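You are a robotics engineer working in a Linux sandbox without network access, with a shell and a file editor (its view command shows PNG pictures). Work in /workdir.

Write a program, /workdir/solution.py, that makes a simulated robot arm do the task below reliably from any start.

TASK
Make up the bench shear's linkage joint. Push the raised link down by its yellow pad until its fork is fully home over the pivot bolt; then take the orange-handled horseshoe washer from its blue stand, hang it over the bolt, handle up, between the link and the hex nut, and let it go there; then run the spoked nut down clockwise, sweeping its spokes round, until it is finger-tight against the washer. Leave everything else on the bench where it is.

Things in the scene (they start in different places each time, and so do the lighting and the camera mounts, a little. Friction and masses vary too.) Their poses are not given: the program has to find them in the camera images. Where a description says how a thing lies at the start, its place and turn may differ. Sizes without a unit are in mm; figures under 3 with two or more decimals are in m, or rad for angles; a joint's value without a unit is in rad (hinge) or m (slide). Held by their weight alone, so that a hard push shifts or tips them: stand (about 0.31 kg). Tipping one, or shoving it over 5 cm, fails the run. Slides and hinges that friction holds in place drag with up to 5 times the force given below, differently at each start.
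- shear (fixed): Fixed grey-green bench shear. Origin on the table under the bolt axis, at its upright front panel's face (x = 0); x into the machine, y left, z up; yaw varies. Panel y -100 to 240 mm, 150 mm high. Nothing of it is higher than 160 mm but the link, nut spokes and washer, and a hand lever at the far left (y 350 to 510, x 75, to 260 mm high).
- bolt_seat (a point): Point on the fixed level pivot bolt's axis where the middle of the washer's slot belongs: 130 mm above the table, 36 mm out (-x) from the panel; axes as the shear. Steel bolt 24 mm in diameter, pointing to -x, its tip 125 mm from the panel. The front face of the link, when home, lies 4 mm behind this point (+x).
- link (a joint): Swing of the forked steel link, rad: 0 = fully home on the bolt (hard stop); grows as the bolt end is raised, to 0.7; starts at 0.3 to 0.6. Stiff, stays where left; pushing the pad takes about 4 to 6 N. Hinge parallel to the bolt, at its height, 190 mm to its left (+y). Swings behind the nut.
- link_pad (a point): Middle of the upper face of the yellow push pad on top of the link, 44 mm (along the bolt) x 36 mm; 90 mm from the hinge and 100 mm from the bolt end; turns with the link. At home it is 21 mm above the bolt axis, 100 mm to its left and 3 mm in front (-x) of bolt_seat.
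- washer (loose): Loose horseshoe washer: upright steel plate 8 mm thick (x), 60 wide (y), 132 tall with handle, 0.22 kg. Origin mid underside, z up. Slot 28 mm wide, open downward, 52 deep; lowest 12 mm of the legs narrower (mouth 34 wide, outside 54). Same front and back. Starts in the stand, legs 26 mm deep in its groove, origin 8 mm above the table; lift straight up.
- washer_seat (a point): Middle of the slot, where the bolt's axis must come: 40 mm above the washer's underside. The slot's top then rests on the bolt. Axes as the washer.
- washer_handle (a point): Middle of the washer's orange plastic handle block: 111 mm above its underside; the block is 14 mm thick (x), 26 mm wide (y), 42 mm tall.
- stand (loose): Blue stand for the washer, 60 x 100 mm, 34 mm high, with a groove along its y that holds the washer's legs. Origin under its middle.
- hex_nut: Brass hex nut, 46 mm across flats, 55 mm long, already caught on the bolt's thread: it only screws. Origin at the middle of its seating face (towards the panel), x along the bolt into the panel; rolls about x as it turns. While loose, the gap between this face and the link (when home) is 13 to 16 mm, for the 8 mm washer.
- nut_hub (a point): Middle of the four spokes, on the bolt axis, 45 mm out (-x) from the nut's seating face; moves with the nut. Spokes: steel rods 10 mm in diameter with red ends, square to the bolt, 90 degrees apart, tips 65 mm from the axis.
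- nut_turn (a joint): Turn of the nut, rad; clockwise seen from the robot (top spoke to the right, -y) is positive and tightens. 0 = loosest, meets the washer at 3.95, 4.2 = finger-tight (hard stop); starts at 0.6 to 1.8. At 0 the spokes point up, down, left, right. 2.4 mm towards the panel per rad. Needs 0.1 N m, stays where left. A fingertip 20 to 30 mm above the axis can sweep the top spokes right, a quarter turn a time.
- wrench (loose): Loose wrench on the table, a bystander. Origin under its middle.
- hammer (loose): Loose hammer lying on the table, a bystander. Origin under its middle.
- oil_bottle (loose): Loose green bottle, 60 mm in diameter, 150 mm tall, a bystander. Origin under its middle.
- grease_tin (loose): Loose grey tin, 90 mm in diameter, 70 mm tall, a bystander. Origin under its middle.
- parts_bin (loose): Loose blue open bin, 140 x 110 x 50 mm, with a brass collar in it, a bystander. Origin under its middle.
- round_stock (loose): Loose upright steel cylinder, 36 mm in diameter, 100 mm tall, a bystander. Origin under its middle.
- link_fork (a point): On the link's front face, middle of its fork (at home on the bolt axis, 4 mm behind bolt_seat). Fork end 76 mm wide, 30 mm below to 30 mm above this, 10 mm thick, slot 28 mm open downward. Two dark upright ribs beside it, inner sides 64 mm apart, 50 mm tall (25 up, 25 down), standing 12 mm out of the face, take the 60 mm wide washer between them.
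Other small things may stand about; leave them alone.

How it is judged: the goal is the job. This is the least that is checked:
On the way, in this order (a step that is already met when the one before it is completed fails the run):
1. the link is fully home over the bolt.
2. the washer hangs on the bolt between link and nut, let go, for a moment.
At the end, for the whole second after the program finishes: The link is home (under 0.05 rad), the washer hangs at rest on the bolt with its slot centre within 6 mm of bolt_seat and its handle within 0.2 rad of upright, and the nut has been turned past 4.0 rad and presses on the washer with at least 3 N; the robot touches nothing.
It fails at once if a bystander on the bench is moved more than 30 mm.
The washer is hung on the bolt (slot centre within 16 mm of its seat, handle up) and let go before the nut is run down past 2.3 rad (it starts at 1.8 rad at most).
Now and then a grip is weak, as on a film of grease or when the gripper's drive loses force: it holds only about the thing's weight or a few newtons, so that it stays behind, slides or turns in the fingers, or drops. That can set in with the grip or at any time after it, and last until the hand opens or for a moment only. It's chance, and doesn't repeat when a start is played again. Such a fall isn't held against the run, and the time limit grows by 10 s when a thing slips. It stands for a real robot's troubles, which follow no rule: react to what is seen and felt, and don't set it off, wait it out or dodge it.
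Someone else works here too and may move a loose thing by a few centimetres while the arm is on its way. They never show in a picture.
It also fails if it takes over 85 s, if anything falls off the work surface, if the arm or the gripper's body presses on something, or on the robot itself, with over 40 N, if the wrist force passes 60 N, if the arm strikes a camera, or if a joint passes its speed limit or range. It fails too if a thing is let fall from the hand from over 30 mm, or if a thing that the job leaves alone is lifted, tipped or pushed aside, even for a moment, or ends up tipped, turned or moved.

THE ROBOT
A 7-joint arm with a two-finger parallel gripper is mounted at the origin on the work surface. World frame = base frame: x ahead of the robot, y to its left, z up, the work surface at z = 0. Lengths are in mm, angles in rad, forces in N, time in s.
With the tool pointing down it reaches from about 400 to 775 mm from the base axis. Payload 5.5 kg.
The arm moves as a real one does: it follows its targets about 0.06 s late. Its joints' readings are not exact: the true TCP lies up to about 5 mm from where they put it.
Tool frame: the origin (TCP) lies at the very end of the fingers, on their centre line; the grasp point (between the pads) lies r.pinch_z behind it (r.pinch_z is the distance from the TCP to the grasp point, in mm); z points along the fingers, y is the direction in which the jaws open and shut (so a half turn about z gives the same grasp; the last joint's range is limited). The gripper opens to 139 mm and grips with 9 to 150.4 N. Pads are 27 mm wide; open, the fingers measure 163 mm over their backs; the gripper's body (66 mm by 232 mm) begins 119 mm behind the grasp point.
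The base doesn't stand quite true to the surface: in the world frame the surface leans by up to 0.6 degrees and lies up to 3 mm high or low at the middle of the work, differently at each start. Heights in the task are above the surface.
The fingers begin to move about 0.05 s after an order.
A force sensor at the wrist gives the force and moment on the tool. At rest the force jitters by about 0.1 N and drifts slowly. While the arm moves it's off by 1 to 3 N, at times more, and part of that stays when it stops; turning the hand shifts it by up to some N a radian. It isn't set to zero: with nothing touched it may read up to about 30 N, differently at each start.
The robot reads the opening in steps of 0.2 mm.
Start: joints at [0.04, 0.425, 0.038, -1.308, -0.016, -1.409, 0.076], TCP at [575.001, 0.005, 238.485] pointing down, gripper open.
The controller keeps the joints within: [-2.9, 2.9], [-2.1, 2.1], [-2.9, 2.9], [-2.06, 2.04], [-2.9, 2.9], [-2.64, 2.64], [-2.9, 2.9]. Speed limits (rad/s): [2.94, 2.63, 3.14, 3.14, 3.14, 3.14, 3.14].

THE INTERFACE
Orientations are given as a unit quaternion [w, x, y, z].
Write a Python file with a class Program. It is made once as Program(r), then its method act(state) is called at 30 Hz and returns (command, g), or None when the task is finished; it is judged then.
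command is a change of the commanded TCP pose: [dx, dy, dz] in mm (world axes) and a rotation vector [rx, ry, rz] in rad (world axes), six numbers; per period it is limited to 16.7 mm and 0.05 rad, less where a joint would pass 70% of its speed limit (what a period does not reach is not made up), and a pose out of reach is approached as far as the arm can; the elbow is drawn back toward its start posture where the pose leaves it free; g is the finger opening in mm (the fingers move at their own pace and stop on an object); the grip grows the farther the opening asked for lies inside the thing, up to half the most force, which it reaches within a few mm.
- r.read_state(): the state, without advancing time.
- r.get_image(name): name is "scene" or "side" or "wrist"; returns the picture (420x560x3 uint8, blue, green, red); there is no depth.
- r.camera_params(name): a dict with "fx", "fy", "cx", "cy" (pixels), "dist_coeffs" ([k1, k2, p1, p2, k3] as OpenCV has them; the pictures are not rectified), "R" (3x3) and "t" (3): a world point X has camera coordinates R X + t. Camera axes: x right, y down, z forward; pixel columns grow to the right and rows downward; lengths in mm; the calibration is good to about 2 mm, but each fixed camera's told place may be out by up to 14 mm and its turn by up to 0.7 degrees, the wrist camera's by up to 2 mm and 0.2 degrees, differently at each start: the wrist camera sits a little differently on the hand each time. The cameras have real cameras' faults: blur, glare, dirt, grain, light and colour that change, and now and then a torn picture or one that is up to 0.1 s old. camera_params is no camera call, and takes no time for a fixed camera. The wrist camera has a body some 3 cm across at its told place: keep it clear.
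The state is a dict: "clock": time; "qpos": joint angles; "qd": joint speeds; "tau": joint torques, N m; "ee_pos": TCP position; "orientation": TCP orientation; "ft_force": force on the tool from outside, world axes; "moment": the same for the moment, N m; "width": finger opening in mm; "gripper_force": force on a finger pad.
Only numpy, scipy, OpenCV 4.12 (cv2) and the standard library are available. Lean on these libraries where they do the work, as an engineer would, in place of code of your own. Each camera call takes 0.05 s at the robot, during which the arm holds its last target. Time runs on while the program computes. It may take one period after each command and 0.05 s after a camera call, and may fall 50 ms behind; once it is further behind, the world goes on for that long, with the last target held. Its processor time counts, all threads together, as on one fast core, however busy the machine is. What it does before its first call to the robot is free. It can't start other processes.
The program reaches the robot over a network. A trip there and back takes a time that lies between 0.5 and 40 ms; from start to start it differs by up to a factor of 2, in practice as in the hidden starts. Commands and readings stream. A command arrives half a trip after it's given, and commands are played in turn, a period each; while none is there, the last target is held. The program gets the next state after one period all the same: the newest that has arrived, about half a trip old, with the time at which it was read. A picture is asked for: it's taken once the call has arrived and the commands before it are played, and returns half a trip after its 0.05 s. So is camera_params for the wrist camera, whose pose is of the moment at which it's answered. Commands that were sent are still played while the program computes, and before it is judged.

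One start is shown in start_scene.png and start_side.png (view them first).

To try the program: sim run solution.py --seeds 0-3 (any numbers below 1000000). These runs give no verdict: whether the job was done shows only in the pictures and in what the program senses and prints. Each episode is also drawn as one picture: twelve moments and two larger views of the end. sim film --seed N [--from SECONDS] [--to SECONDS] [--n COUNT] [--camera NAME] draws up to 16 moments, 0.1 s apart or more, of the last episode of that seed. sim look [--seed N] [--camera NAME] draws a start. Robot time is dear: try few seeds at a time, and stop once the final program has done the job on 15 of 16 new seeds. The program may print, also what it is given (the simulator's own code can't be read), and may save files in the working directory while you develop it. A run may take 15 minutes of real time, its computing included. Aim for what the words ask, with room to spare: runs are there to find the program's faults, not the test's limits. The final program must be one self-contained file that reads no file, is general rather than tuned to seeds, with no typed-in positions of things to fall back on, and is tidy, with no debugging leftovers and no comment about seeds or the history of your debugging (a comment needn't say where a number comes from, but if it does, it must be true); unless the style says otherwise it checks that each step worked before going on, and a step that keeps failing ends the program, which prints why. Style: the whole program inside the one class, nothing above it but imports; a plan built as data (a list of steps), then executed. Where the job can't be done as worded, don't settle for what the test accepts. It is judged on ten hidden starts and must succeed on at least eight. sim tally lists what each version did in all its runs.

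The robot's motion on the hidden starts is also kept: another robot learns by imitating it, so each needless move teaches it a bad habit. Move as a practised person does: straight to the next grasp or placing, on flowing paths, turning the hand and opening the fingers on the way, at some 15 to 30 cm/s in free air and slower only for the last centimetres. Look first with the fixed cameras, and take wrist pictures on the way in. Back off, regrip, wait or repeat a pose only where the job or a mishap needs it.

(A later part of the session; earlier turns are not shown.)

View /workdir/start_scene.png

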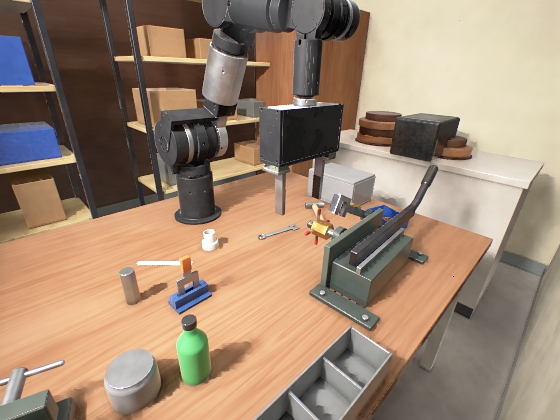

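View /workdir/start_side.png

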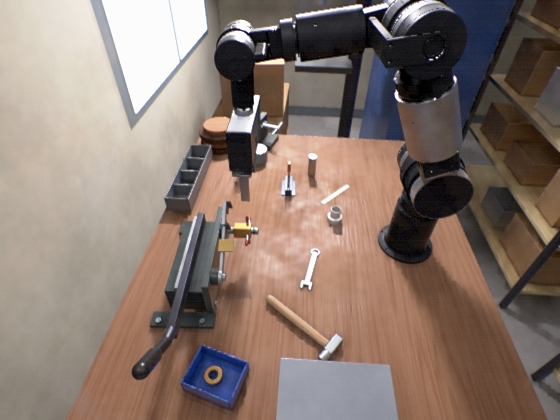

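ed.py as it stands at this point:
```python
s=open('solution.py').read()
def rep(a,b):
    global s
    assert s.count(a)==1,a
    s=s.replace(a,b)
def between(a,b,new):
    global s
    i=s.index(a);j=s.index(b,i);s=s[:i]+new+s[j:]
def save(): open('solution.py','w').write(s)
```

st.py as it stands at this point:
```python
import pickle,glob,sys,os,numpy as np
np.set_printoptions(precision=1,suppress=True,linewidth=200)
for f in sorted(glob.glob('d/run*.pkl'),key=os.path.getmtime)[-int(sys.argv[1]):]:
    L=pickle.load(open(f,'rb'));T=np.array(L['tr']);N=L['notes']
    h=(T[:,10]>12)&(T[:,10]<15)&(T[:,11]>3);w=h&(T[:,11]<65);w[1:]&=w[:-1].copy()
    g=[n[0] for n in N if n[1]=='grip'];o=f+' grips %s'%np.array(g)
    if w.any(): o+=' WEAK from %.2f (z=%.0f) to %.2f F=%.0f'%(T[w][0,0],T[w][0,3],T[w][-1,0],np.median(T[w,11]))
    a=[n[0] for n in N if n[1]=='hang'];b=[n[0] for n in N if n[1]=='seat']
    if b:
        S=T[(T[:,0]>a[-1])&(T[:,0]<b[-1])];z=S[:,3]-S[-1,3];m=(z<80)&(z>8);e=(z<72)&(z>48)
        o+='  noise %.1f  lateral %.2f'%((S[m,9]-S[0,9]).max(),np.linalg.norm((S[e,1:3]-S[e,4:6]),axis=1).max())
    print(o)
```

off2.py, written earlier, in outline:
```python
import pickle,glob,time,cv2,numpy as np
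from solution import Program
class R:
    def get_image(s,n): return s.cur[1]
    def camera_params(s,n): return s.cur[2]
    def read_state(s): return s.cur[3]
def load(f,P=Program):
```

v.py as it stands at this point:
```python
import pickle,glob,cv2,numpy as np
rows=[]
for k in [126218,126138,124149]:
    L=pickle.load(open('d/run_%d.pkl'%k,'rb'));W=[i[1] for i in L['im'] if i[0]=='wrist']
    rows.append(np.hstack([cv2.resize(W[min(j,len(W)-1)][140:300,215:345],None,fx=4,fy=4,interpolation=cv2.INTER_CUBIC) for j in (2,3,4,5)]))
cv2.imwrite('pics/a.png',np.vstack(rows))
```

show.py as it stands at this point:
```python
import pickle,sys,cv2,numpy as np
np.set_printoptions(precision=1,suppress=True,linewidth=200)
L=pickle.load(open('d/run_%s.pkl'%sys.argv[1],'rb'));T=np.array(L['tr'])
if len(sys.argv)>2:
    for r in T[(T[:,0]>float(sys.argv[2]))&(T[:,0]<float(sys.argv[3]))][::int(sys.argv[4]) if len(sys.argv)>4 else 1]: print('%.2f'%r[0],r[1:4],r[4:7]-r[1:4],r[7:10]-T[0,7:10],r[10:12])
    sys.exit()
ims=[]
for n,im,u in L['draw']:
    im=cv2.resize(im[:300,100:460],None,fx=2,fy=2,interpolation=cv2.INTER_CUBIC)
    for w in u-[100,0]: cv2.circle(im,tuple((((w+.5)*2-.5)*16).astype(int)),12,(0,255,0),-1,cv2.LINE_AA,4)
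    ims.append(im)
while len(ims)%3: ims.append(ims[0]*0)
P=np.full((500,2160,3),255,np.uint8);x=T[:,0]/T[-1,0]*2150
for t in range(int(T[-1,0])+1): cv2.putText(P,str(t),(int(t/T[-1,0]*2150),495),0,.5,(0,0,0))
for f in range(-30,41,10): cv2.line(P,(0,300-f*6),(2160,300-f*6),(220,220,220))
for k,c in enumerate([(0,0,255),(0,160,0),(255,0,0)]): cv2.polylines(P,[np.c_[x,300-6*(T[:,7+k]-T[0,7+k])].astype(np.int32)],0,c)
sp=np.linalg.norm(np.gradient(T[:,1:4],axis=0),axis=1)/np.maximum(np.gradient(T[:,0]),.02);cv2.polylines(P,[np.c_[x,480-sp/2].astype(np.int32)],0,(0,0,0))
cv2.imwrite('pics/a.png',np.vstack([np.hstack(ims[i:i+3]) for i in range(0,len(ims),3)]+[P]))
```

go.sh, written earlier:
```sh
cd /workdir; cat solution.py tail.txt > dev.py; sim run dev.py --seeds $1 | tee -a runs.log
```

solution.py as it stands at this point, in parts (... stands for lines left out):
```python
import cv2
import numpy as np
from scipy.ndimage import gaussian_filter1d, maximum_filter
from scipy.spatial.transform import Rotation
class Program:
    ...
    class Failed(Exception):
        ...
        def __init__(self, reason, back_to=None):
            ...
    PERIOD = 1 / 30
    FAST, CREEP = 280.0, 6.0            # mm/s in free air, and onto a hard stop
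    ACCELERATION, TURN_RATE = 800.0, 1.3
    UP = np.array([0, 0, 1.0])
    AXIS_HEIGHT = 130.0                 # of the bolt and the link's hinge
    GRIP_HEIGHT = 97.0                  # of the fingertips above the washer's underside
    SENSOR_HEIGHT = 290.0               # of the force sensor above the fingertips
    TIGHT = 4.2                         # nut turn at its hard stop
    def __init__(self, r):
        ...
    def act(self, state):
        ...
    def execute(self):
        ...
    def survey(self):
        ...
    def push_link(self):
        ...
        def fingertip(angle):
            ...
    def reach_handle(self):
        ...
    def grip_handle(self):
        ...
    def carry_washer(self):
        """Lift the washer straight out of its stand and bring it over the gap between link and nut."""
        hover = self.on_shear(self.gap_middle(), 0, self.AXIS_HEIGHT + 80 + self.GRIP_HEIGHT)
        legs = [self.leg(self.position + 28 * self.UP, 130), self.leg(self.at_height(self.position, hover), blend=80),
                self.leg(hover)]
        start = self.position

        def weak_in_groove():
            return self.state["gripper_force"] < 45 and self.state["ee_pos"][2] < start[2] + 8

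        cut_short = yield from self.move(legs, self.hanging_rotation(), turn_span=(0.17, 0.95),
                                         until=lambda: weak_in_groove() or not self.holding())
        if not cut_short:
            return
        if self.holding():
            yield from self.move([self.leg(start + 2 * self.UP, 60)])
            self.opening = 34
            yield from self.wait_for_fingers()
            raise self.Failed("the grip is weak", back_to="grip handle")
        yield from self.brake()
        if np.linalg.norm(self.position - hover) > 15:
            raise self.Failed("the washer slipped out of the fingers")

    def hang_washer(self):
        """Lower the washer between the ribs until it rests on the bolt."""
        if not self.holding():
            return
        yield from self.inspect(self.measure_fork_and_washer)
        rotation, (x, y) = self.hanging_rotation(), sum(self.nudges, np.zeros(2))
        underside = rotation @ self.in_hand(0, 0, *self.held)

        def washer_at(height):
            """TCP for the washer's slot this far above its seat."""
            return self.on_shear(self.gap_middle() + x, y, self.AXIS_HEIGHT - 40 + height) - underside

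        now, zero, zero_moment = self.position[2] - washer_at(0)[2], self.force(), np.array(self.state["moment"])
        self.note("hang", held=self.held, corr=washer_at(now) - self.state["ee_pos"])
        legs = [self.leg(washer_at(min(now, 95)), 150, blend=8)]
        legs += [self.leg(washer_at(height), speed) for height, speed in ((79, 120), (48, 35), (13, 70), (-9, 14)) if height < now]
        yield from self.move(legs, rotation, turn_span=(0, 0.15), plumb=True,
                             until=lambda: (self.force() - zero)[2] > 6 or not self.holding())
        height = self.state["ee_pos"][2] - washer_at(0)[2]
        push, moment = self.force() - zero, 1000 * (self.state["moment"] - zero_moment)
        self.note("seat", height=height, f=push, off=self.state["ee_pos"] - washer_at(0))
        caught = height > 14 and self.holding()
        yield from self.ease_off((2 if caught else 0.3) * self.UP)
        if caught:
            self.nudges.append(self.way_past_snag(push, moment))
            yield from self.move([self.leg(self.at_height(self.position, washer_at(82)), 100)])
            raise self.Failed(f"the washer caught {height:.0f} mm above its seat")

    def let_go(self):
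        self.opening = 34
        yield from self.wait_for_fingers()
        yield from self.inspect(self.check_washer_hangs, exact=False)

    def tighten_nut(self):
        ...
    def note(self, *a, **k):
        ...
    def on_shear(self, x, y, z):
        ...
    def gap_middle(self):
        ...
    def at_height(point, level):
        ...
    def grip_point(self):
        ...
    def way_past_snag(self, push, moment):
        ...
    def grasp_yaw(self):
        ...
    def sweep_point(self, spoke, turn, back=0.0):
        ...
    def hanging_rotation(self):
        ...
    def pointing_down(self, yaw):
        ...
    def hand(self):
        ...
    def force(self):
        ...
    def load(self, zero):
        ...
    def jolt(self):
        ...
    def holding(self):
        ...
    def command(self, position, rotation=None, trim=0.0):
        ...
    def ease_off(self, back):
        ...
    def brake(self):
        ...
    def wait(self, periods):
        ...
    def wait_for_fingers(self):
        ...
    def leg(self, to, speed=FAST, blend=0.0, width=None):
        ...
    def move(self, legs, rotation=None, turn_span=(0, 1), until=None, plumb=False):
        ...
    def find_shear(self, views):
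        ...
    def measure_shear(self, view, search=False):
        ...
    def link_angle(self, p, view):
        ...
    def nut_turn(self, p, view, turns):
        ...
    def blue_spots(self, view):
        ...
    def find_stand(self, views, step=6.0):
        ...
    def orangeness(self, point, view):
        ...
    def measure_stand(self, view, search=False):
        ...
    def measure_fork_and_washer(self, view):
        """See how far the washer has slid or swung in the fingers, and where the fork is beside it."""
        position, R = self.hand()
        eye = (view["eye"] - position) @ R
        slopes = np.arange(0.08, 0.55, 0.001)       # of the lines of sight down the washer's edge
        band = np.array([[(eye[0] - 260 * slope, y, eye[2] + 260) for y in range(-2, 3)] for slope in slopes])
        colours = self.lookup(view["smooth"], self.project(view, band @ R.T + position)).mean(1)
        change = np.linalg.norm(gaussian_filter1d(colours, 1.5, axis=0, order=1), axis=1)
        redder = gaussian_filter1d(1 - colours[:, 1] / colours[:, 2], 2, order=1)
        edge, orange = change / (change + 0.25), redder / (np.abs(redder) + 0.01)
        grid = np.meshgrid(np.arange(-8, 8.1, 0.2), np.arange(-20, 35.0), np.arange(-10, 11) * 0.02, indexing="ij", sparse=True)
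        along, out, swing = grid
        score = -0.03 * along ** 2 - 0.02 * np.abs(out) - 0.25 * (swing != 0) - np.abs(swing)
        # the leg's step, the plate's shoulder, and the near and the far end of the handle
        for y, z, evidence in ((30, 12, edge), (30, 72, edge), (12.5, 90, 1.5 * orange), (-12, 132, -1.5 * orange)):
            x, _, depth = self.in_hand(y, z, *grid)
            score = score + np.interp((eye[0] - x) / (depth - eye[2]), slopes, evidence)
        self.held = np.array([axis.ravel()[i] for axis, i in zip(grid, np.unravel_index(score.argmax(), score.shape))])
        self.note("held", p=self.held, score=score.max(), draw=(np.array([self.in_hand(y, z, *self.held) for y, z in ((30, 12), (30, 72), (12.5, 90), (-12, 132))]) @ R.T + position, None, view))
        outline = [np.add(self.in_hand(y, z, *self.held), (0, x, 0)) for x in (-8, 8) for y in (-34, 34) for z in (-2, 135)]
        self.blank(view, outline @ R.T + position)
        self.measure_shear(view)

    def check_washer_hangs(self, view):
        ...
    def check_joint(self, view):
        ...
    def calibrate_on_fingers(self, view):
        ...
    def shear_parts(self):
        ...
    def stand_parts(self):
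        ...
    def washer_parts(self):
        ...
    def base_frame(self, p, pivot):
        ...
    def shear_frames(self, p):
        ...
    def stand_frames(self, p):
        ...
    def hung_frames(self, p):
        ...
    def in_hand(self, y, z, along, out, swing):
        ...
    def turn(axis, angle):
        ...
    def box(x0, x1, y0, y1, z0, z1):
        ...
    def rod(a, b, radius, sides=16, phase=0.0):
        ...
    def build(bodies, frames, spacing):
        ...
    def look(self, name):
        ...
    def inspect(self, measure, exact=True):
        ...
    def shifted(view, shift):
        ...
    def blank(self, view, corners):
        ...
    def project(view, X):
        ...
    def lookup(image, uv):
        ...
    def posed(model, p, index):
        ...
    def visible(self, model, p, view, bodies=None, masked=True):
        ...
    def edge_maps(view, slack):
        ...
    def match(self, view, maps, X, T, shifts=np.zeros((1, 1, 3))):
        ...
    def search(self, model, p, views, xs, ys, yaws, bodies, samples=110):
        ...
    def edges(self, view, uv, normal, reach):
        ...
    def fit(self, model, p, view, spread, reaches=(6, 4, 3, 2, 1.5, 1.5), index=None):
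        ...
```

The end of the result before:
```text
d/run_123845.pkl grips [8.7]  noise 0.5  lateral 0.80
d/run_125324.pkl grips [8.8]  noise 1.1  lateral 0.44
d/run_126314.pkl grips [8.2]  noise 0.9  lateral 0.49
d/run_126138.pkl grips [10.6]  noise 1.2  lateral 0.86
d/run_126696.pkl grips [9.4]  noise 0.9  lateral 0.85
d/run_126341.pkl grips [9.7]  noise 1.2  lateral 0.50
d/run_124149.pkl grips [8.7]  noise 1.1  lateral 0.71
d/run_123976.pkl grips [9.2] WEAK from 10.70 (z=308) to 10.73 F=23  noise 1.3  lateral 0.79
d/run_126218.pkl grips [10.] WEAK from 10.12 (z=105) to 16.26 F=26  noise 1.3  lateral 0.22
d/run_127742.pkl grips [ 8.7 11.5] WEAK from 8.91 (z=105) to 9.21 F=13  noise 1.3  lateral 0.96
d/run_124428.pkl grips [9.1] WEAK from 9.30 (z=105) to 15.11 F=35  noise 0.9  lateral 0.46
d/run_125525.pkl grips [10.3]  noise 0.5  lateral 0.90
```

```bash
cd /workdir; python3 - <<'E'
from ed import *
between("            yield from self.move([self.leg(start + 2","            raise self.Failed(\"the grip is weak","""            self.opening = 34
            yield from self.ease_off(0.0)
            yield from self.wait_for_fingers()
            yield from self.move([self.leg(start)])
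""")
rep("< start[2] + 8","< start[2] + 12")
rep("""        yield from self.move(legs, rotation, turn_span=(0, 0.15), plumb=True,
                             until=lambda: (self.force() - zero)[2] > 6 or not self.holding())
""","""        fork_top = washer_at(76)[2]
        yield from self.move(legs, rotation, turn_span=(0, 0.15), plumb=True, until=lambda: (
            (self.force() - zero)[2] > (7 if self.state["ee_pos"][2] > fork_top else 3.5) or not self.holding()))
""")
rep("np.arange(-20, 35.0)","np.arange(-26, 35.0)")
save()
E
bash go.sh 13-18 | grep -v -e cands -e drawn; python3 st.py 6
```

```text
seed 13: ran (39.7 s, 0.08 s of it while the program computed)
  peaks (forces smoothed over 0.04 s; joint_speed as a share of its limit): {'wrist_N': 30.99, 'joint_speed': 0.3}
  printed:
    0.07 shear p=[630.    98.     0.     0.06   0.     0.     0.45   1.2 ] score=0.213
    2.15 fingers p=[-0.277  1.779  0.227] support=0.842
    2.15 shear p=[633.845  86.361   0.11    0.048  -0.003   0.001   0.322   1.743] support=0.638
    4.79 link drag=17.191 height=0.26 stopped=True
    7.55 stand p=[ 579.636 -235.528   -1.209    0.677    0.       0.       0.046   -0.121    0.003] support=0.832 colour=0.185
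    8.65 stand p=[ 580.11  -235.464   -1.685    0.677    0.       0.       0.044   -0.259    0.007] support=0.792 colour=0.302
    8.65 grasp miss=[ 1.051 -0.867  0.781]
    9.06 grip width=13.746 force=75.189
    11.75 held p=[-0.2  1.   0. ] score=2.714
    11.75 shear p=[633.922  87.043  -0.894   0.048  -0.002   0.001  -0.001   1.743] support=0.751
    11.75 hang held=[-0.2  1.   0. ] corr=[-0.817  0.887 -1.082]
    14.89 seat height=-1.919 f=[-1.243  0.059  9.83 ] off=[ 0.087 -0.054 -1.919]
    15.28 hung p=[-0.251  0.035 -0.011] support=0.415 colour=0.181
    20.29 nut stopped=True at=[ 0.32  -4.597 -5.007]
    21.38 turns t=[3.98  0.351 2.407 0.178 0.837 0.17 ]
    21.38 shear p=[633.381  86.405  -1.889   0.047  -0.003  -0.001   0.006   3.988] support=0.565
    21.38 hung p=[ 0.789 -0.003  0.014] support=0.333 colour=0.156
    tighten nut: the nut stands at 3.99 rad, not at its stop
    28.76 nut stopped=True at=[ 0.317 -2.942 -5.67 ]
    29.85 turns t=[4.019 0.348 2.44  0.163 0.871 0.1  ]
    29.85 shear p=[633.44   86.386  -2.16    0.047  -0.004  -0.002   0.012   4.027] support=0.562
    29.85 hung p=[0.789 0.003 0.015] support=0.337 colour=0.151
    tighten nut: the nut stands at 4.03 rad, not at its stop
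    37.23 nut stopped=True at=[ 0.32  -2.962 -5.749]
    38.32 turns t=[4.018 0.342 2.44  0.168 0.869 0.11 ]
    38.32 shear p=[633.408  86.461  -2.357   0.047  -0.004  -0.003   0.014   4.027] support=0.571
    38.32 hung p=[0.784 0.004 0.016] support=0.329 colour=0.154
    tighten nut: the nut stands at 4.03 rad, not at its stop
    Giving up: 'tighten nut' failed 3 times.
    KEY 127339
seed 14: ran (40.1 s, 0.11 s of it while the program computed)
  peaks (forces smoothed over 0.04 s; joint_speed as a share of its limit): {'wrist_N': 32.27, 'joint_speed': 0.21}
  printed:
    0.07 shear p=[560.   126.     0.     0.06   0.     0.     0.45   1.2 ] score=0.157
    2.28 fingers p=[-1.059  1.129  0.257] support=0.827
    2.28 shear p=[559.179 118.986   0.4     0.057  -0.004  -0.002   0.502   1.251] support=0.601
    5.13 link drag=12.214 height=0.04 stopped=True
    7.80 stand p=[ 605.741 -156.416    0.478    0.216    0.       0.       0.004    0.272   -0.005] support=0.779 colour=0.197
    8.91 stand p=[ 605.804 -156.305    0.927    0.217    0.       0.       0.034    0.707   -0.004] support=0.756 colour=0.233
    8.91 grasp miss=[0.344 1.041 1.616]
    9.32 grip width=13.746 force=75.163
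    11.82 held p=[-0.6  0.   0. ] score=2.583
    11.82 shear p=[560.01  118.836   0.293   0.057  -0.006  -0.003  -0.001   1.242] support=0.652
    11.82 hang held=[-0.6  0.   0. ] corr=[ 0.557 -0.299 -1.346]
    14.97 seat height=-1.655 f=[-2.531  0.536 17.551] off=[ 0.097 -0.025 -1.655]
    15.37 hung p=[-0.499  0.035 -0.024] support=0.424 colour=0.314
    20.72 nut stopped=True at=[ 0.489 -4.183 -4.532]
    21.82 turns t=[3.982 0.373 2.407 0.137 0.839 0.138]
    21.82 shear p=[559.451 118.157  -0.342   0.056  -0.008  -0.005   0.004   3.986] support=0.456
    21.82 hung p=[ 0.571 -0.019  0.006] support=0.367 colour=0.22
    tighten nut: the nut stands at 3.99 rad, not at its stop
    29.19 nut stopped=True at=[ 0.274 -2.723 -5.321]
    30.29 turns t=[4.019 0.344 2.437 0.094 0.869 0.076]
    30.29 shear p=[559.58  118.324  -0.866   0.055  -0.009  -0.007   0.006   4.024] support=0.482
    30.29 hung p=[0.604 0.016 0.006] support=0.337 colour=0.235
    tighten nut: the nut stands at 4.02 rad, not at its stop
    37.61 nut stopped=True at=[ 0.28  -2.655 -5.081]
    38.71 turns t=[4.017 0.37  2.438 0.099 0.869 0.096]
    38.71 shear p=[559.592 118.383  -1.089   0.056  -0.009  -0.009   0.006   4.02 ] support=0.488
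    38.71 hung p=[ 0.597 -0.013  0.008] support=0.348 colour=0.217
    tighten nut: the nut stands at 4.02 rad, not at its stop
    Giving up: 'tighten nut' failed 3 times.
    KEY 125940
seed 15: ran (42.59 s, 0.19 s of it while the program computed)
  peaks (forces smoothed over 0.04 s; joint_speed as a share of its limit): {'wrist_N': 30.83, 'joint_speed': 0.36}
  printed:
    0.07 shear p=[616.   168.     0.    -0.12   0.     0.     0.45   1.2 ] score=0.202
    2.54 fingers p=[-0.737 -0.574  0.166] support=0.774
    2.54 shear p=[618.48  162.702  -0.018  -0.144   0.001  -0.002   0.456   0.767] support=0.679
    5.52 link drag=15.297 height=-0.329 stopped=True
    8.82 stand p=[ 547.529 -301.807   -1.249    0.962    0.       0.      -0.02    -0.1     -0.004] support=0.801 colour=0.265
    9.96 stand p=[ 547.763 -301.379   -2.457    0.965    0.       0.       0.032   -0.262   -0.003] support=0.724 colour=0.305
    9.96 grasp miss=[ 0.631 -0.776 -0.087]
    10.37 grip width=13.746 force=75.199
    13.56 held p=[-0.2  6.   0. ] score=2.604
    13.56 shear p=[620.633 161.622  -0.559  -0.144   0.001  -0.004  -0.002   0.772] support=0.716
    13.56 hang held=[-0.2  6.   0. ] corr=[ 1.513 -0.593 -0.951]
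    16.77 seat height=-3.305 f=[-1.088  0.139  7.237] off=[ 0.112 -0.091 -3.305]
    17.18 hung p=[-0.555 -0.024 -0.03 ] support=0.556 colour=0.313
    23.05 nut stopped=True at=[ 0.409 -4.082 -5.622]
    24.15 turns t=[3.986 0.339 2.417 0.216 0.84  0.15 ]
    24.15 shear p=[620.17  161.019  -2.152  -0.145   0.001  -0.007   0.004   3.994] support=0.556
    24.15 hung p=[0.533 0.046 0.008] support=0.542 colour=0.187
    tighten nut: the nut stands at 3.99 rad, not at its stop
    31.59 nut stopped=True at=[ 0.184 -2.901 -5.904]
    32.68 turns t=[3.988 0.374 2.406 0.143 0.837 0.147]
    32.68 shear p=[620.177 160.981  -2.406  -0.146   0.002  -0.01    0.007   3.992] support=0.558
    32.68 hung p=[0.606 0.046 0.01 ] support=0.546 colour=0.183
    tighten nut: the nut stands at 3.99 rad, not at its stop
    40.10 nut stopped=True at=[ 0.202 -2.775 -5.618]
    41.20 turns t=[3.984 0.317 2.403 0.153 0.833 0.161]
    41.20 shear p=[620.239 160.925  -2.682  -0.146   0.002  -0.011   0.01    3.987] support=0.559
    41.20 hung p=[0.68  0.044 0.01 ] support=0.547 colour=0.189
    tighten nut: the nut stands at 3.99 rad, not at its stop
    Giving up: 'tighten nut' failed 3 times.
    KEY 124618
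seed 16: ran (39.19 s, 0.07 s of it while the program computed)
  peaks (forces smoothed over 0.04 s; joint_speed as a share of its limit): {'wrist_N': 29.6, 'joint_speed': 0.31}
  printed:
    0.06 shear p=[686.   -56.     0.    -0.24   0.     0.     0.45   1.2 ] score=0.147
    1.73 fingers p=[-1.488  0.707  0.27 ] support=0.83
    1.73 shear p=[666.838 -60.736   1.958  -0.267   0.      0.004   0.361   1.754] support=0.534
    4.27 link drag=15.723 height=0.871 stopped=True
    6.68 stand p=[ 568.17  -221.444    1.439    0.243    0.       0.       0.033    0.161    0.   ] support=0.751 colour=0.143
    7.78 stand p=[ 568.278 -221.247    2.361    0.245    0.       0.       0.055    0.392    0.005] support=0.795 colour=0.251
    7.78 grasp miss=[0.89  0.938 2.003]
    8.18 grip width=13.746 force=75.197
    carry washer: the grip is weak
    8.83 stand p=[ 568.398 -221.472    2.709    0.24     0.       0.       0.041    0.408    0.008] support=0.778 colour=0.29
    8.83 grasp miss=[0.827 0.717 0.876]
    9.17 grip width=13.746 force=75.188
    11.48 held p=[-0.8  0.   0. ] score=2.626
    11.48 shear p=[667.851 -60.476   3.431  -0.266  -0.003   0.004   0.      1.775] support=0.69
    11.48 hang held=[-0.8  0.   0. ] corr=[ 0.332  0.834 -0.041]
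    14.66 seat height=-2.207 f=[-2.577  1.428 17.677] off=[ 0.062 -0.079 -2.207]
    15.01 hung p=[-0.906  0.038 -0.022] support=0.477 colour=0.239
    19.94 nut stopped=True at=[ 0.52  -4.158 -4.095]
    21.03 turns t=[4.012 0.441 2.439 0.121 0.863 0.186]
    21.03 shear p=[667.351 -60.829   2.352  -0.268  -0.006   0.002   0.004   4.016] support=0.5
    21.03 hung p=[0.76  0.046 0.007] support=0.39 colour=0.228
    tighten nut: the nut stands at 4.02 rad, not at its stop
    28.33 nut stopped=True at=[ 0.301 -2.553 -4.79 ]
    29.43 turns t=[4.018 0.395 2.439 0.115 0.868 0.143]
    29.43 shear p=[667.433 -60.784   2.037  -0.268  -0.007   0.001   0.007   4.027] support=0.518
    29.43 hung p=[0.683 0.019 0.009] support=0.293 colour=0.256
    tighten nut: the nut stands at 4.03 rad, not at its stop
    36.73 nut stopped=True at=[ 0.294 -2.556 -4.801]
    37.81 turns t=[4.018 0.387 2.44  0.105 0.867 0.142]
    37.81 shear p=[667.463 -60.712   1.84   -0.268  -0.009  -0.      0.008   4.023] support=0.529
    37.81 hung p=[0.787 0.061 0.008] support=0.516 colour=0.211
    tighten nut: the nut stands at 4.02 rad, not at its stop
    Giving up: 'tighten nut' failed 3 times.
    KEY 126027
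seed 17: ran (39.49 s, 0.17 s of it while the program computed)
  peaks (forces smoothed over 0.04 s; joint_speed as a share of its limit): {'wrist_N': 29.78, 'joint_speed': 0.23}
  printed:
    0.06 shear p=[658.     0.     0.    -0.06   0.     0.     0.45   1.2 ] score=0.165
    1.66 fingers p=[0.731 0.498 0.226] support=0.592
    1.66 shear p=[657.235  -7.121   2.095  -0.074   0.001   0.002   0.378   1.067] support=0.718
    4.46 link drag=16.268 height=0.01 stopped=True
    7.15 stand p=[ 483.475 -238.979   -0.56    -0.384    0.       0.      -0.026   -0.2      0.004] support=0.767 colour=0.264
    8.23 stand p=[ 483.501 -238.752   -0.591   -0.381    0.       0.      -0.03    -0.099    0.005] support=0.677 colour=0.259
    8.23 grasp miss=[0.434 0.423 1.087]
    8.64 grip width=13.746 force=75.192
    11.12 held p=[0.2 0.  0. ] score=2.731
    11.12 shear p=[657.939  -5.487   1.263  -0.072   0.001   0.001  -0.003   1.067] support=0.626
    11.12 hang held=[0.2 0.  0. ] corr=[ 0.229  2.291 -0.409]
    14.16 seat height=-0.628 f=[-1.175  0.628  9.147] off=[ 0.019 -0.009 -0.628]
    14.52 hung p=[-0.476 -0.055 -0.022] support=0.585 colour=0.296
    20.05 nut stopped=True at=[ 0.511 -5.243 -5.56 ]
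    21.13 turns t=[3.956 0.335 2.373 0.21  0.815 0.11 ]
    21.13 shear p=[657.644  -7.226   1.147  -0.074   0.002   0.001  -0.001   3.95 ] support=0.454
    21.13 hung p=[ 0.085 -0.044  0.013] support=0.62 colour=0.267
    tighten nut: the nut stands at 3.95 rad, not at its stop
    28.57 nut stopped=True at=[ 0.288 -3.191 -6.021]
    29.66 turns t=[3.979 0.325 2.413 0.164 0.83  0.155]
    29.66 shear p=[657.655  -7.266   1.028  -0.074   0.003   0.      0.001   3.979] support=0.489
    29.66 hung p=[-0.026 -0.045  0.014] support=0.585 colour=0.26
    tighten nut: the nut stands at 3.98 rad, not at its stop
    37.02 nut stopped=True at=[ 0.308 -3.163 -5.903]
    38.11 turns t=[3.984 0.324 2.412 0.168 0.831 0.153]
    38.11 shear p=[657.606  -7.317   0.984  -0.074   0.003   0.      0.003   3.988] support=0.495
    38.11 hung p=[ 0.024 -0.043  0.015] support=0.562 colour=0.27
    tighten nut: the nut stands at 3.99 rad, not at its stop
    Giving up: 'tighten nut' failed 3 times.
    KEY 127202
seed 18: ran (42.58 s, 0.24 s of it while the program computed)
  peaks (forces smoothed over 0.04 s; joint_speed as a share of its limit): {'wrist_N': 31.55, 'joint_speed': 0.23}
  printed:
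    0.07 shear p=[560.    14.     0.    -0.06   0.     0.     0.45   1.2 ] score=0.173
    2.10 fingers p=[-1.459  1.161  0.275] support=0.608
    2.10 shear p=[557.609   3.171   4.43   -0.094  -0.002  -0.004   0.6     1.303] support=0.495
    5.34 link drag=14.83 height=-1.211 stopped=True
    8.57 stand p=[ 366.076 -368.618    0.502   -1.057    0.       0.      -0.006   -0.124   -0.003] support=0.686 colour=0.315
    9.71 stand p=[ 366.907 -368.536    0.815   -1.059    0.       0.      -0.011   -0.159   -0.003] support=0.521 colour=0.324
    9.71 grasp miss=[1.207 0.691 0.868]
    10.11 grip width=13.746 force=75.2
    carry washer: the grip is weak
    10.87 stand p=[ 366.851 -368.457    0.635   -1.059    0.       0.       0.072   -0.31     0.007] support=0.483 colour=0.319
    10.87 grasp miss=[ 1.099 -0.45  -0.468]
    11.21 grip width=13.746 force=75.123
    14.20 held p=[-0.4  6.   0. ] score=1.425
    14.20 shear p=[558.772   4.227   4.236  -0.096  -0.004  -0.005  -0.002   1.284] support=0.459
    14.20 hang held=[-0.4  6.   0. ] corr=[ 1.478  2.741 -1.415]
    17.31 seat height=-1.508 f=[-2.83   1.616 19.535] off=[ 0.082 -0.056 -1.508]
    17.71 hung p=[-0.377 -0.004 -0.03 ] support=0.341 colour=0.285
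    23.07 nut stopped=True at=[ 0.351 -4.659 -5.515]
    24.17 turns t=[3.98  0.126 2.408 0.049 0.843 0.057]
    24.17 shear p=[557.904   3.11    3.001  -0.095  -0.004  -0.008   0.002   3.982] support=0.377
    24.17 hung p=[0.295 0.014 0.012] support=0.229 colour=0.295
    tighten nut: the nut stands at 3.98 rad, not at its stop
    31.61 nut stopped=True at=[ 0.316 -3.088 -5.43 ]
    32.70 turns t=[4.012 0.09  2.441 0.048 0.869 0.02 ]
    32.70 shear p=[557.886   3.164   2.7    -0.094  -0.003  -0.012   0.005   4.015] support=0.397
    32.70 hung p=[0.256 0.    0.013] support=0.211 colour=0.296
    tighten nut: the nut stands at 4.01 rad, not at its stop
    40.11 nut stopped=True at=[ 0.259 -3.139 -5.576]
    41.21 turns t=[4.012 0.105 2.442 0.063 0.869 0.014]
    41.21 shear p=[557.747   3.077   2.586  -0.094  -0.003  -0.014   0.008   4.015] support=0.406
    41.21 hung p=[0.37  0.008 0.017] support=0.218 colour=0.293
    tighten nut: the nut stands at 4.02 rad, not at its stop
    Giving up: 'tighten nut' failed 3 times.
    KEY 125054
6 run
d/run_125940.pkl grips [9.3]  noise 1.0  lateral 0.74
d/run_124618.pkl grips [10.4] WEAK from 10.53 (z=104) to 16.88 F=48  noise 1.1  lateral 0.81
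d/run_127339.pkl grips [9.1]  noise 1.3  lateral 0.81
d/run_126027.pkl grips [8.2 9.2] WEAK from 8.34 (z=107) to 8.38 F=8  noise 0.9  lateral 0.64
d/run_127202.pkl grips [8.6]  noise 1.1  lateral 0.56
d/run_125054.pkl grips [10.1 11.2] WEAK from 10.28 (z=107) to 13.47 F=25  noise 0.7  lateral 0.51
```

```bash
cd /workdir; cat > v.py <<'E'
from off2 import *
rows=[]
for k in [127339,124618,127202]:
    L,N,p,view=load('d/run_%d.pkl'%k);n=[n for n in N if n[1]=='turns'][0];sh=[m for m in N if m[1]=='shear' and m[3]==n[3]][0][2]['p'].copy();v=view(n[3]);col=[]
    for a in (4.0,4.1,4.2):
        sh[7]=a;m=p.shear_model;u=p.project(v,p.posed(m,sh,p.visible(m,sh,v))[0])
        im=cv2.resize((v['smooth']**2-8).clip(0,255).astype(np.uint8)[130:290,180:330],None,fx=4,fy=4,interpolation=cv2.INTER_CUBIC)
        for w in u-[180,130]: cv2.circle(im,tuple((((w+.5)*4-.5)*16).astype(int)),20,(0,255,0),-1,cv2.LINE_AA,4)
        col.append(im)
    rows.append(np.hstack(col))
cv2.imwrite('pics/a.png',np.vstack(rows))
E
python3 v.py; python3 show.py 127202 17.8 20.7 2; echo; python3 show.py 127202 26 29 2
```

View /workdir/pics/a.png

```text
17.82 [572.9  50.3 213.2] [ 1.1  6.  -9.4] [0.5 1.8 1. ] [0.5 0. ]
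17.88 [574.3  56.9 208.9] [ -0.1   1.2 -13.9] [0.4 1.3 2.4] [0.5 0. ]
17.95 [574.8  60.2 201. ] [ -0.6  -2.  -15.7] [0.5 2.4 1.2] [0.5 0. ]
18.02 [574.5  60.2 190.8] [ -0.3  -1.9 -13.1] [1.2 0.2 0. ] [0.5 0. ]
18.08 [573.8  58.6 181.1] [ 0.3 -2.  -7.5] [ 0.9 -0.5 -0.8] [0.5 0. ]
18.15 [573.1  57.6 174. ] [ 0.8 -3.9 -1.3] [ 1.1 -0.  -2.1] [0.5 0. ]
18.22 [572.7  55.9 171.2] [ 1.  -5.3  1.8] [ 0.   0.5 -1.7] [0.5 0. ]
18.28 [573.   52.8 171.3] [ 0.5 -5.4  2.2] [ 0.8  0.1 -0.1] [0.5 0. ]
18.35 [573.4  49.3 172.3] [ 0.  -6.4  4. ] [0.5 0.2 0. ] [0.5 0. ]
18.42 [573.3  46.1 173.8] [-0.1 -9.5  5.6] [-0.8  4.1  0.2] [0.5 1.6]
18.48 [573.2  41.1 177.1] [ -0.3 -11.4   4.9] [ 0.8  2.5 -1.5] [0.5 0.8]
18.55 [573.2  33.9 180.7] [ -0.4 -11.3   3. ] [ 0.2  2.1 -1.5] [0.5 0.9]
18.62 [573.1  26.  183.5] [ -0.6 -10.8   1. ] [ 0.2  1.7 -1.4] [0.5 1. ]
18.68 [573.   18.4 185. ] [ -0.6 -10.4  -1. ] [ 0.2  1.9 -0.8] [0.5 1.1]
18.75 [572.8  11.  185.3] [ -0.7 -10.2  -2.6] [-0.3  2.4 -0.6] [0.5 1.2]
18.82 [572.6   3.7 185.2] [-0.6 -9.9 -4.9] [ 0.1  2.6 -0.9] [0.5 1.2]
18.88 [572.6  -3.3 183.7] [-0.7 -9.3 -6.7] [ 0.3  3.  -0.5] [0.5 1.2]
18.95 [572.4 -10.2 180.8] [-0.6 -8.5 -8. ] [-0.4  2.   2.3] [0.5 1.3]
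19.02 [572.2 -16.9 176.7] [-0.5 -6.5 -8.2] [-0.5  0.7  4.3] [0.5 1.4]
19.08 [572.  -22.7 171.8] [-0.3 -3.1 -6. ] [ 1.1 -0.6  2.9] [0.5 1.5]
19.15 [571.7 -26.6 167.3] [-0.  -0.1 -2.5] [ 2.4 -1.5  6.1] [0.5 2.4]
19.22 [571.7 -28.4 165. ] [-0.   1.2 -0.9] [ 1.9 -2.2  8.2] [0.5 3. ]
19.28 [571.8 -28.8 164.2] [-0.1  1.  -0.9] [ 0.5 -1.7  9.6] [0.5 3.3]
19.35 [571.8 -29.  163.9] [-0.1  0.6 -1.4] [-0.2 -1.7  9.9] [0.5 3.4]
19.42 [571.9 -29.3 163.5] [-0.2  0.4 -1.7] [-0.6 -1.7 10.2] [0.5 3.5]
19.48 [571.9 -29.9 163. ] [-0.2  0.5 -2. ] [-0.6 -1.7 10.1] [0.5 3.7]
19.55 [571.9 -30.4 162.2] [-0.2  0.5 -2. ] [-0.8 -2.2 10.8] [0.5 3.9]
19.62 [571.8 -30.9 161.4] [-0.1  0.5 -2. ] [-0.8 -2.1 11.5] [0.5 4.4]
19.68 [571.8 -31.5 160.6] [-0.1  0.6 -2. ] [-0.9 -2.2 12. ] [0.5 4.7]
19.75 [571.9 -32.1 159.9] [-0.1  0.7 -2. ] [-1.2 -2.2 12.3] [0.5 4.9]
19.82 [571.9 -32.6 159.1] [-0.2  0.7 -2.1] [-1.1 -2.1 12.8] [0.5 5.4]
19.88 [571.9 -33.  158.4] [-0.1  0.8 -2.2] [-1.8 -1.7 15.1] [0.5 6.8]
19.95 [571.9 -33.4 157.7] [-0.1  0.7 -2.4] [-3.4 -0.7 20.5] [0.5 9.3]
20.02 [571.8 -33.7 157.1] [-0.1  0.6 -2.6] [-5.   0.2 25.3] [ 0.5 11.6]
20.08 [571.8 -33.9 156.6] [0.  0.6 1.2] [-6.3  1.2 29.8] [ 0.5 13.8]
20.15 [571.8 -34.  157.2] [-0.   0.7  1.4] [-2.6  3.7 21.1] [ 0.5 10.4]
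20.22 [571.9 -33.9 157.6] [-0.1  0.6  4.5] [-1.4  3.5 14.6] [0.5 7.7]
20.28 [571.7 -33.7 158.7] [ 0.1  0.4 10.6] [2.8 3.9 6.4] [0.5 4.4]
20.35 [570.7 -33.4 162.4] [ 1.1  1.1 16.5] [ 0.6 -0.  -2.3] [0.5 0. ]
20.42 [569.7 -33.3 170.5] [ 1.9  5.6 18.1] [ 0.1 -1.8 -1.2] [0.5 0. ]
20.48 [570.3 -32.1 181.3] [ 0.9 13.  17.1] [ 0.4 -2.2  0.3] [0.5 0. ]
20.55 [570.6 -27.3 191.9] [ 0.2 18.8 18.2] [ 0.7 -3.1  0.4] [0.5 0. ]
20.62 [570.1 -17.8 202.7] [ 0.4 19.8 18.8] [ 0.1 -1.9 -0.3] [0.5 0. ]
20.68 [569.9  -5.9 214.7] [ 0.3 16.1 15.9] [0.1 0.5 0.2] [0.5 0. ]

26.03 [570.9 -15.7 185.1] [ 0.  -0.7 -1.4] [ 0.5 -0.1  0.3] [0.5 0. ]
26.10 [570.9 -16.2 184.3] [ 0.  -0.8 -1.4] [ 0.5 -0.3  0. ] [0.5 0. ]
26.17 [570.9 -16.7 183.6] [ 0.  -0.7 -1.4] [ 0.3 -0.   0.1] [0.5 0. ]
26.23 [570.9 -17.2 182.8] [ 0.  -0.7 -1.4] [ 0.5 -0.1  0.3] [0.5 0. ]
26.30 [570.9 -17.7 182. ] [ 0.  -0.7 -1.4] [0.4 0.2 0.2] [0.5 0. ]
26.37 [571.  -18.2 181.2] [ 0.  -0.7 -1.4] [ 0.4 -0.   0. ] [0.5 0. ]
26.43 [571.  -18.7 180.4] [ 0.  -0.7 -1.4] [0.4 0.1 0.3] [0.5 0. ]
26.50 [571.  -19.2 179.6] [ 0.  -0.8 -1.4] [ 0.1  0.2 -0. ] [0.5 0. ]
26.57 [571.  -19.7 178.8] [ 0.  -0.7 -1.4] [0.4 0.1 0.3] [0.5 0. ]
26.63 [571.  -20.3 178.1] [ 0.  -0.7 -1.4] [0.7 0.1 0.3] [0.5 0. ]
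26.70 [571.  -20.7 177.2] [ 0.1 -0.7 -1.4] [0.4 0.  0.4] [0.5 0. ]
26.77 [571.1 -21.2 176.5] [ 0.  -0.8 -1.4] [0.3 0.2 0.3] [0.5 0. ]
26.83 [571.1 -21.7 175.7] [ 0.  -0.8 -1.4] [0.3 0.1 0.4] [0.5 0. ]
26.90 [571.1 -22.3 174.9] [ 0.  -0.7 -1.4] [0.4 0.3 0.3] [0.5 0. ]
26.97 [571.1 -22.8 174.1] [ 0.  -0.7 -1.4] [0.5 0.  0.3] [0.5 0. ]
27.03 [571.1 -23.3 173.3] [ 0.  -0.7 -1.4] [ 0.5 -0.1  0.4] [0.5 0. ]
27.10 [571.1 -23.8 172.5] [ 0.  -0.7 -1.4] [ 0.3 -0.3  0.1] [0.5 0. ]
27.17 [571.2 -24.3 171.8] [ 0.  -0.7 -1.4] [ 0.6 -0.1  0. ] [0.5 0. ]
27.23 [571.2 -24.8 171. ] [ 0.1 -0.7 -1.4] [ 0.3 -0.3  0.1] [0.5 0. ]
27.30 [571.2 -25.3 170.2] [ 0.  -0.7 -1.4] [ 0.2 -0.2 -0. ] [0.5 0. ]
27.37 [571.2 -25.8 169.4] [ 0.  -0.7 -1.4] [ 0.2 -0.1  0.2] [0.5 0. ]
27.43 [571.2 -26.3 168.6] [ 0.  -0.8 -1.4] [ 0.3 -0.2  0.3] [0.5 0. ]
27.50 [571.2 -26.8 167.8] [ 0.  -0.7 -1.4] [0.3 0.1 0.2] [0.5 0. ]
27.57 [571.2 -27.3 167. ] [ 0.  -0.7 -1.4] [0.3 0.2 0.5] [0.5 0. ]
27.63 [571.3 -27.8 166.2] [ 0.  -0.7 -1.4] [ 0.5 -0.1  0.2] [0.5 0. ]
27.70 [571.3 -28.3 165.5] [ 0.  -0.7 -1.4] [ 0.2 -0.1  0.2] [0.5 0. ]
27.77 [571.3 -28.8 164.7] [ 0.  -0.7 -1.4] [ 0.2 -0.1  0.3] [0.5 0. ]
27.83 [571.3 -29.3 163.9] [ 0.  -0.7 -1.4] [0.3 0.1 0.6] [0.5 0. ]
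27.90 [571.3 -29.8 163.1] [ 0.  -0.7 -1.4] [0.5 0.  0.3] [0.5 0. ]
27.97 [571.3 -30.3 162.3] [ 0.  -0.7 -1.4] [ 0.6 -0.1  0.3] [0.5 0. ]
28.03 [571.3 -30.8 161.5] [ 0.  -0.7 -1.4] [ 0.4 -0.1  0.1] [0.5 0. ]
28.10 [571.4 -31.3 160.7] [ 0.  -0.7 -1.4] [ 0.3 -0.2  0.3] [0.5 0. ]
28.17 [571.3 -31.8 159.9] [ 0.  -0.7 -1.4] [0.1 0.2 0.5] [0.5 0.2]
28.23 [571.4 -32.2 159.2] [ 0.  -0.8 -1.4] [-0.   1.3  2.6] [0.5 1.1]
28.30 [571.5 -32.4 158.6] [-0.1 -1.1 -1.6] [-1.4  3.2  8.8] [0.5 4.1]
28.37 [571.5 -32.6 158.1] [-0.1 -1.3 -2. ] [-3.2  4.4 14.4] [0.5 6.6]
28.43 [571.5 -32.8 157.5] [-0.1 -1.5 -2.3] [-4.3  5.4 18.1] [0.5 8.6]
28.50 [571.4 -33.1 156.9] [-0.  -1.6 -2.5] [-5.5  6.3 22.8] [ 0.5 10.8]
28.57 [571.4 -33.3 156.4] [-0.   0.5  0.9] [-7.1  7.7 27.3] [ 0.5 13.1]
28.63 [571.3 -33.4 156.1] [0.  0.6 1.4] [-6.2  7.2 27.4] [ 0.5 13.8]
28.70 [571.5 -32.9 157. ] [-0.1  0.1  2.4] [-3.7  2.7 17.5] [0.5 7.4]
28.77 [571.3 -32.8 157.5] [ 0.1 -0.   7.2] [-0.7  3.5 11.6] [0.5 5.7]
28.83 [570.9 -32.7 159.8] [ 0.4  0.  13.6] [ 1.3  1.4 -0.9] [0.5 0.7]
28.90 [569.7 -33.  165.7] [ 1.6  3.  17.8] [-0.2 -0.1 -2. ] [0.5 0. ]
28.97 [569.8 -32.6 175.6] [ 1.2  9.3 17.6] [ 0.5 -1.   0. ] [0.5 0. ]
```

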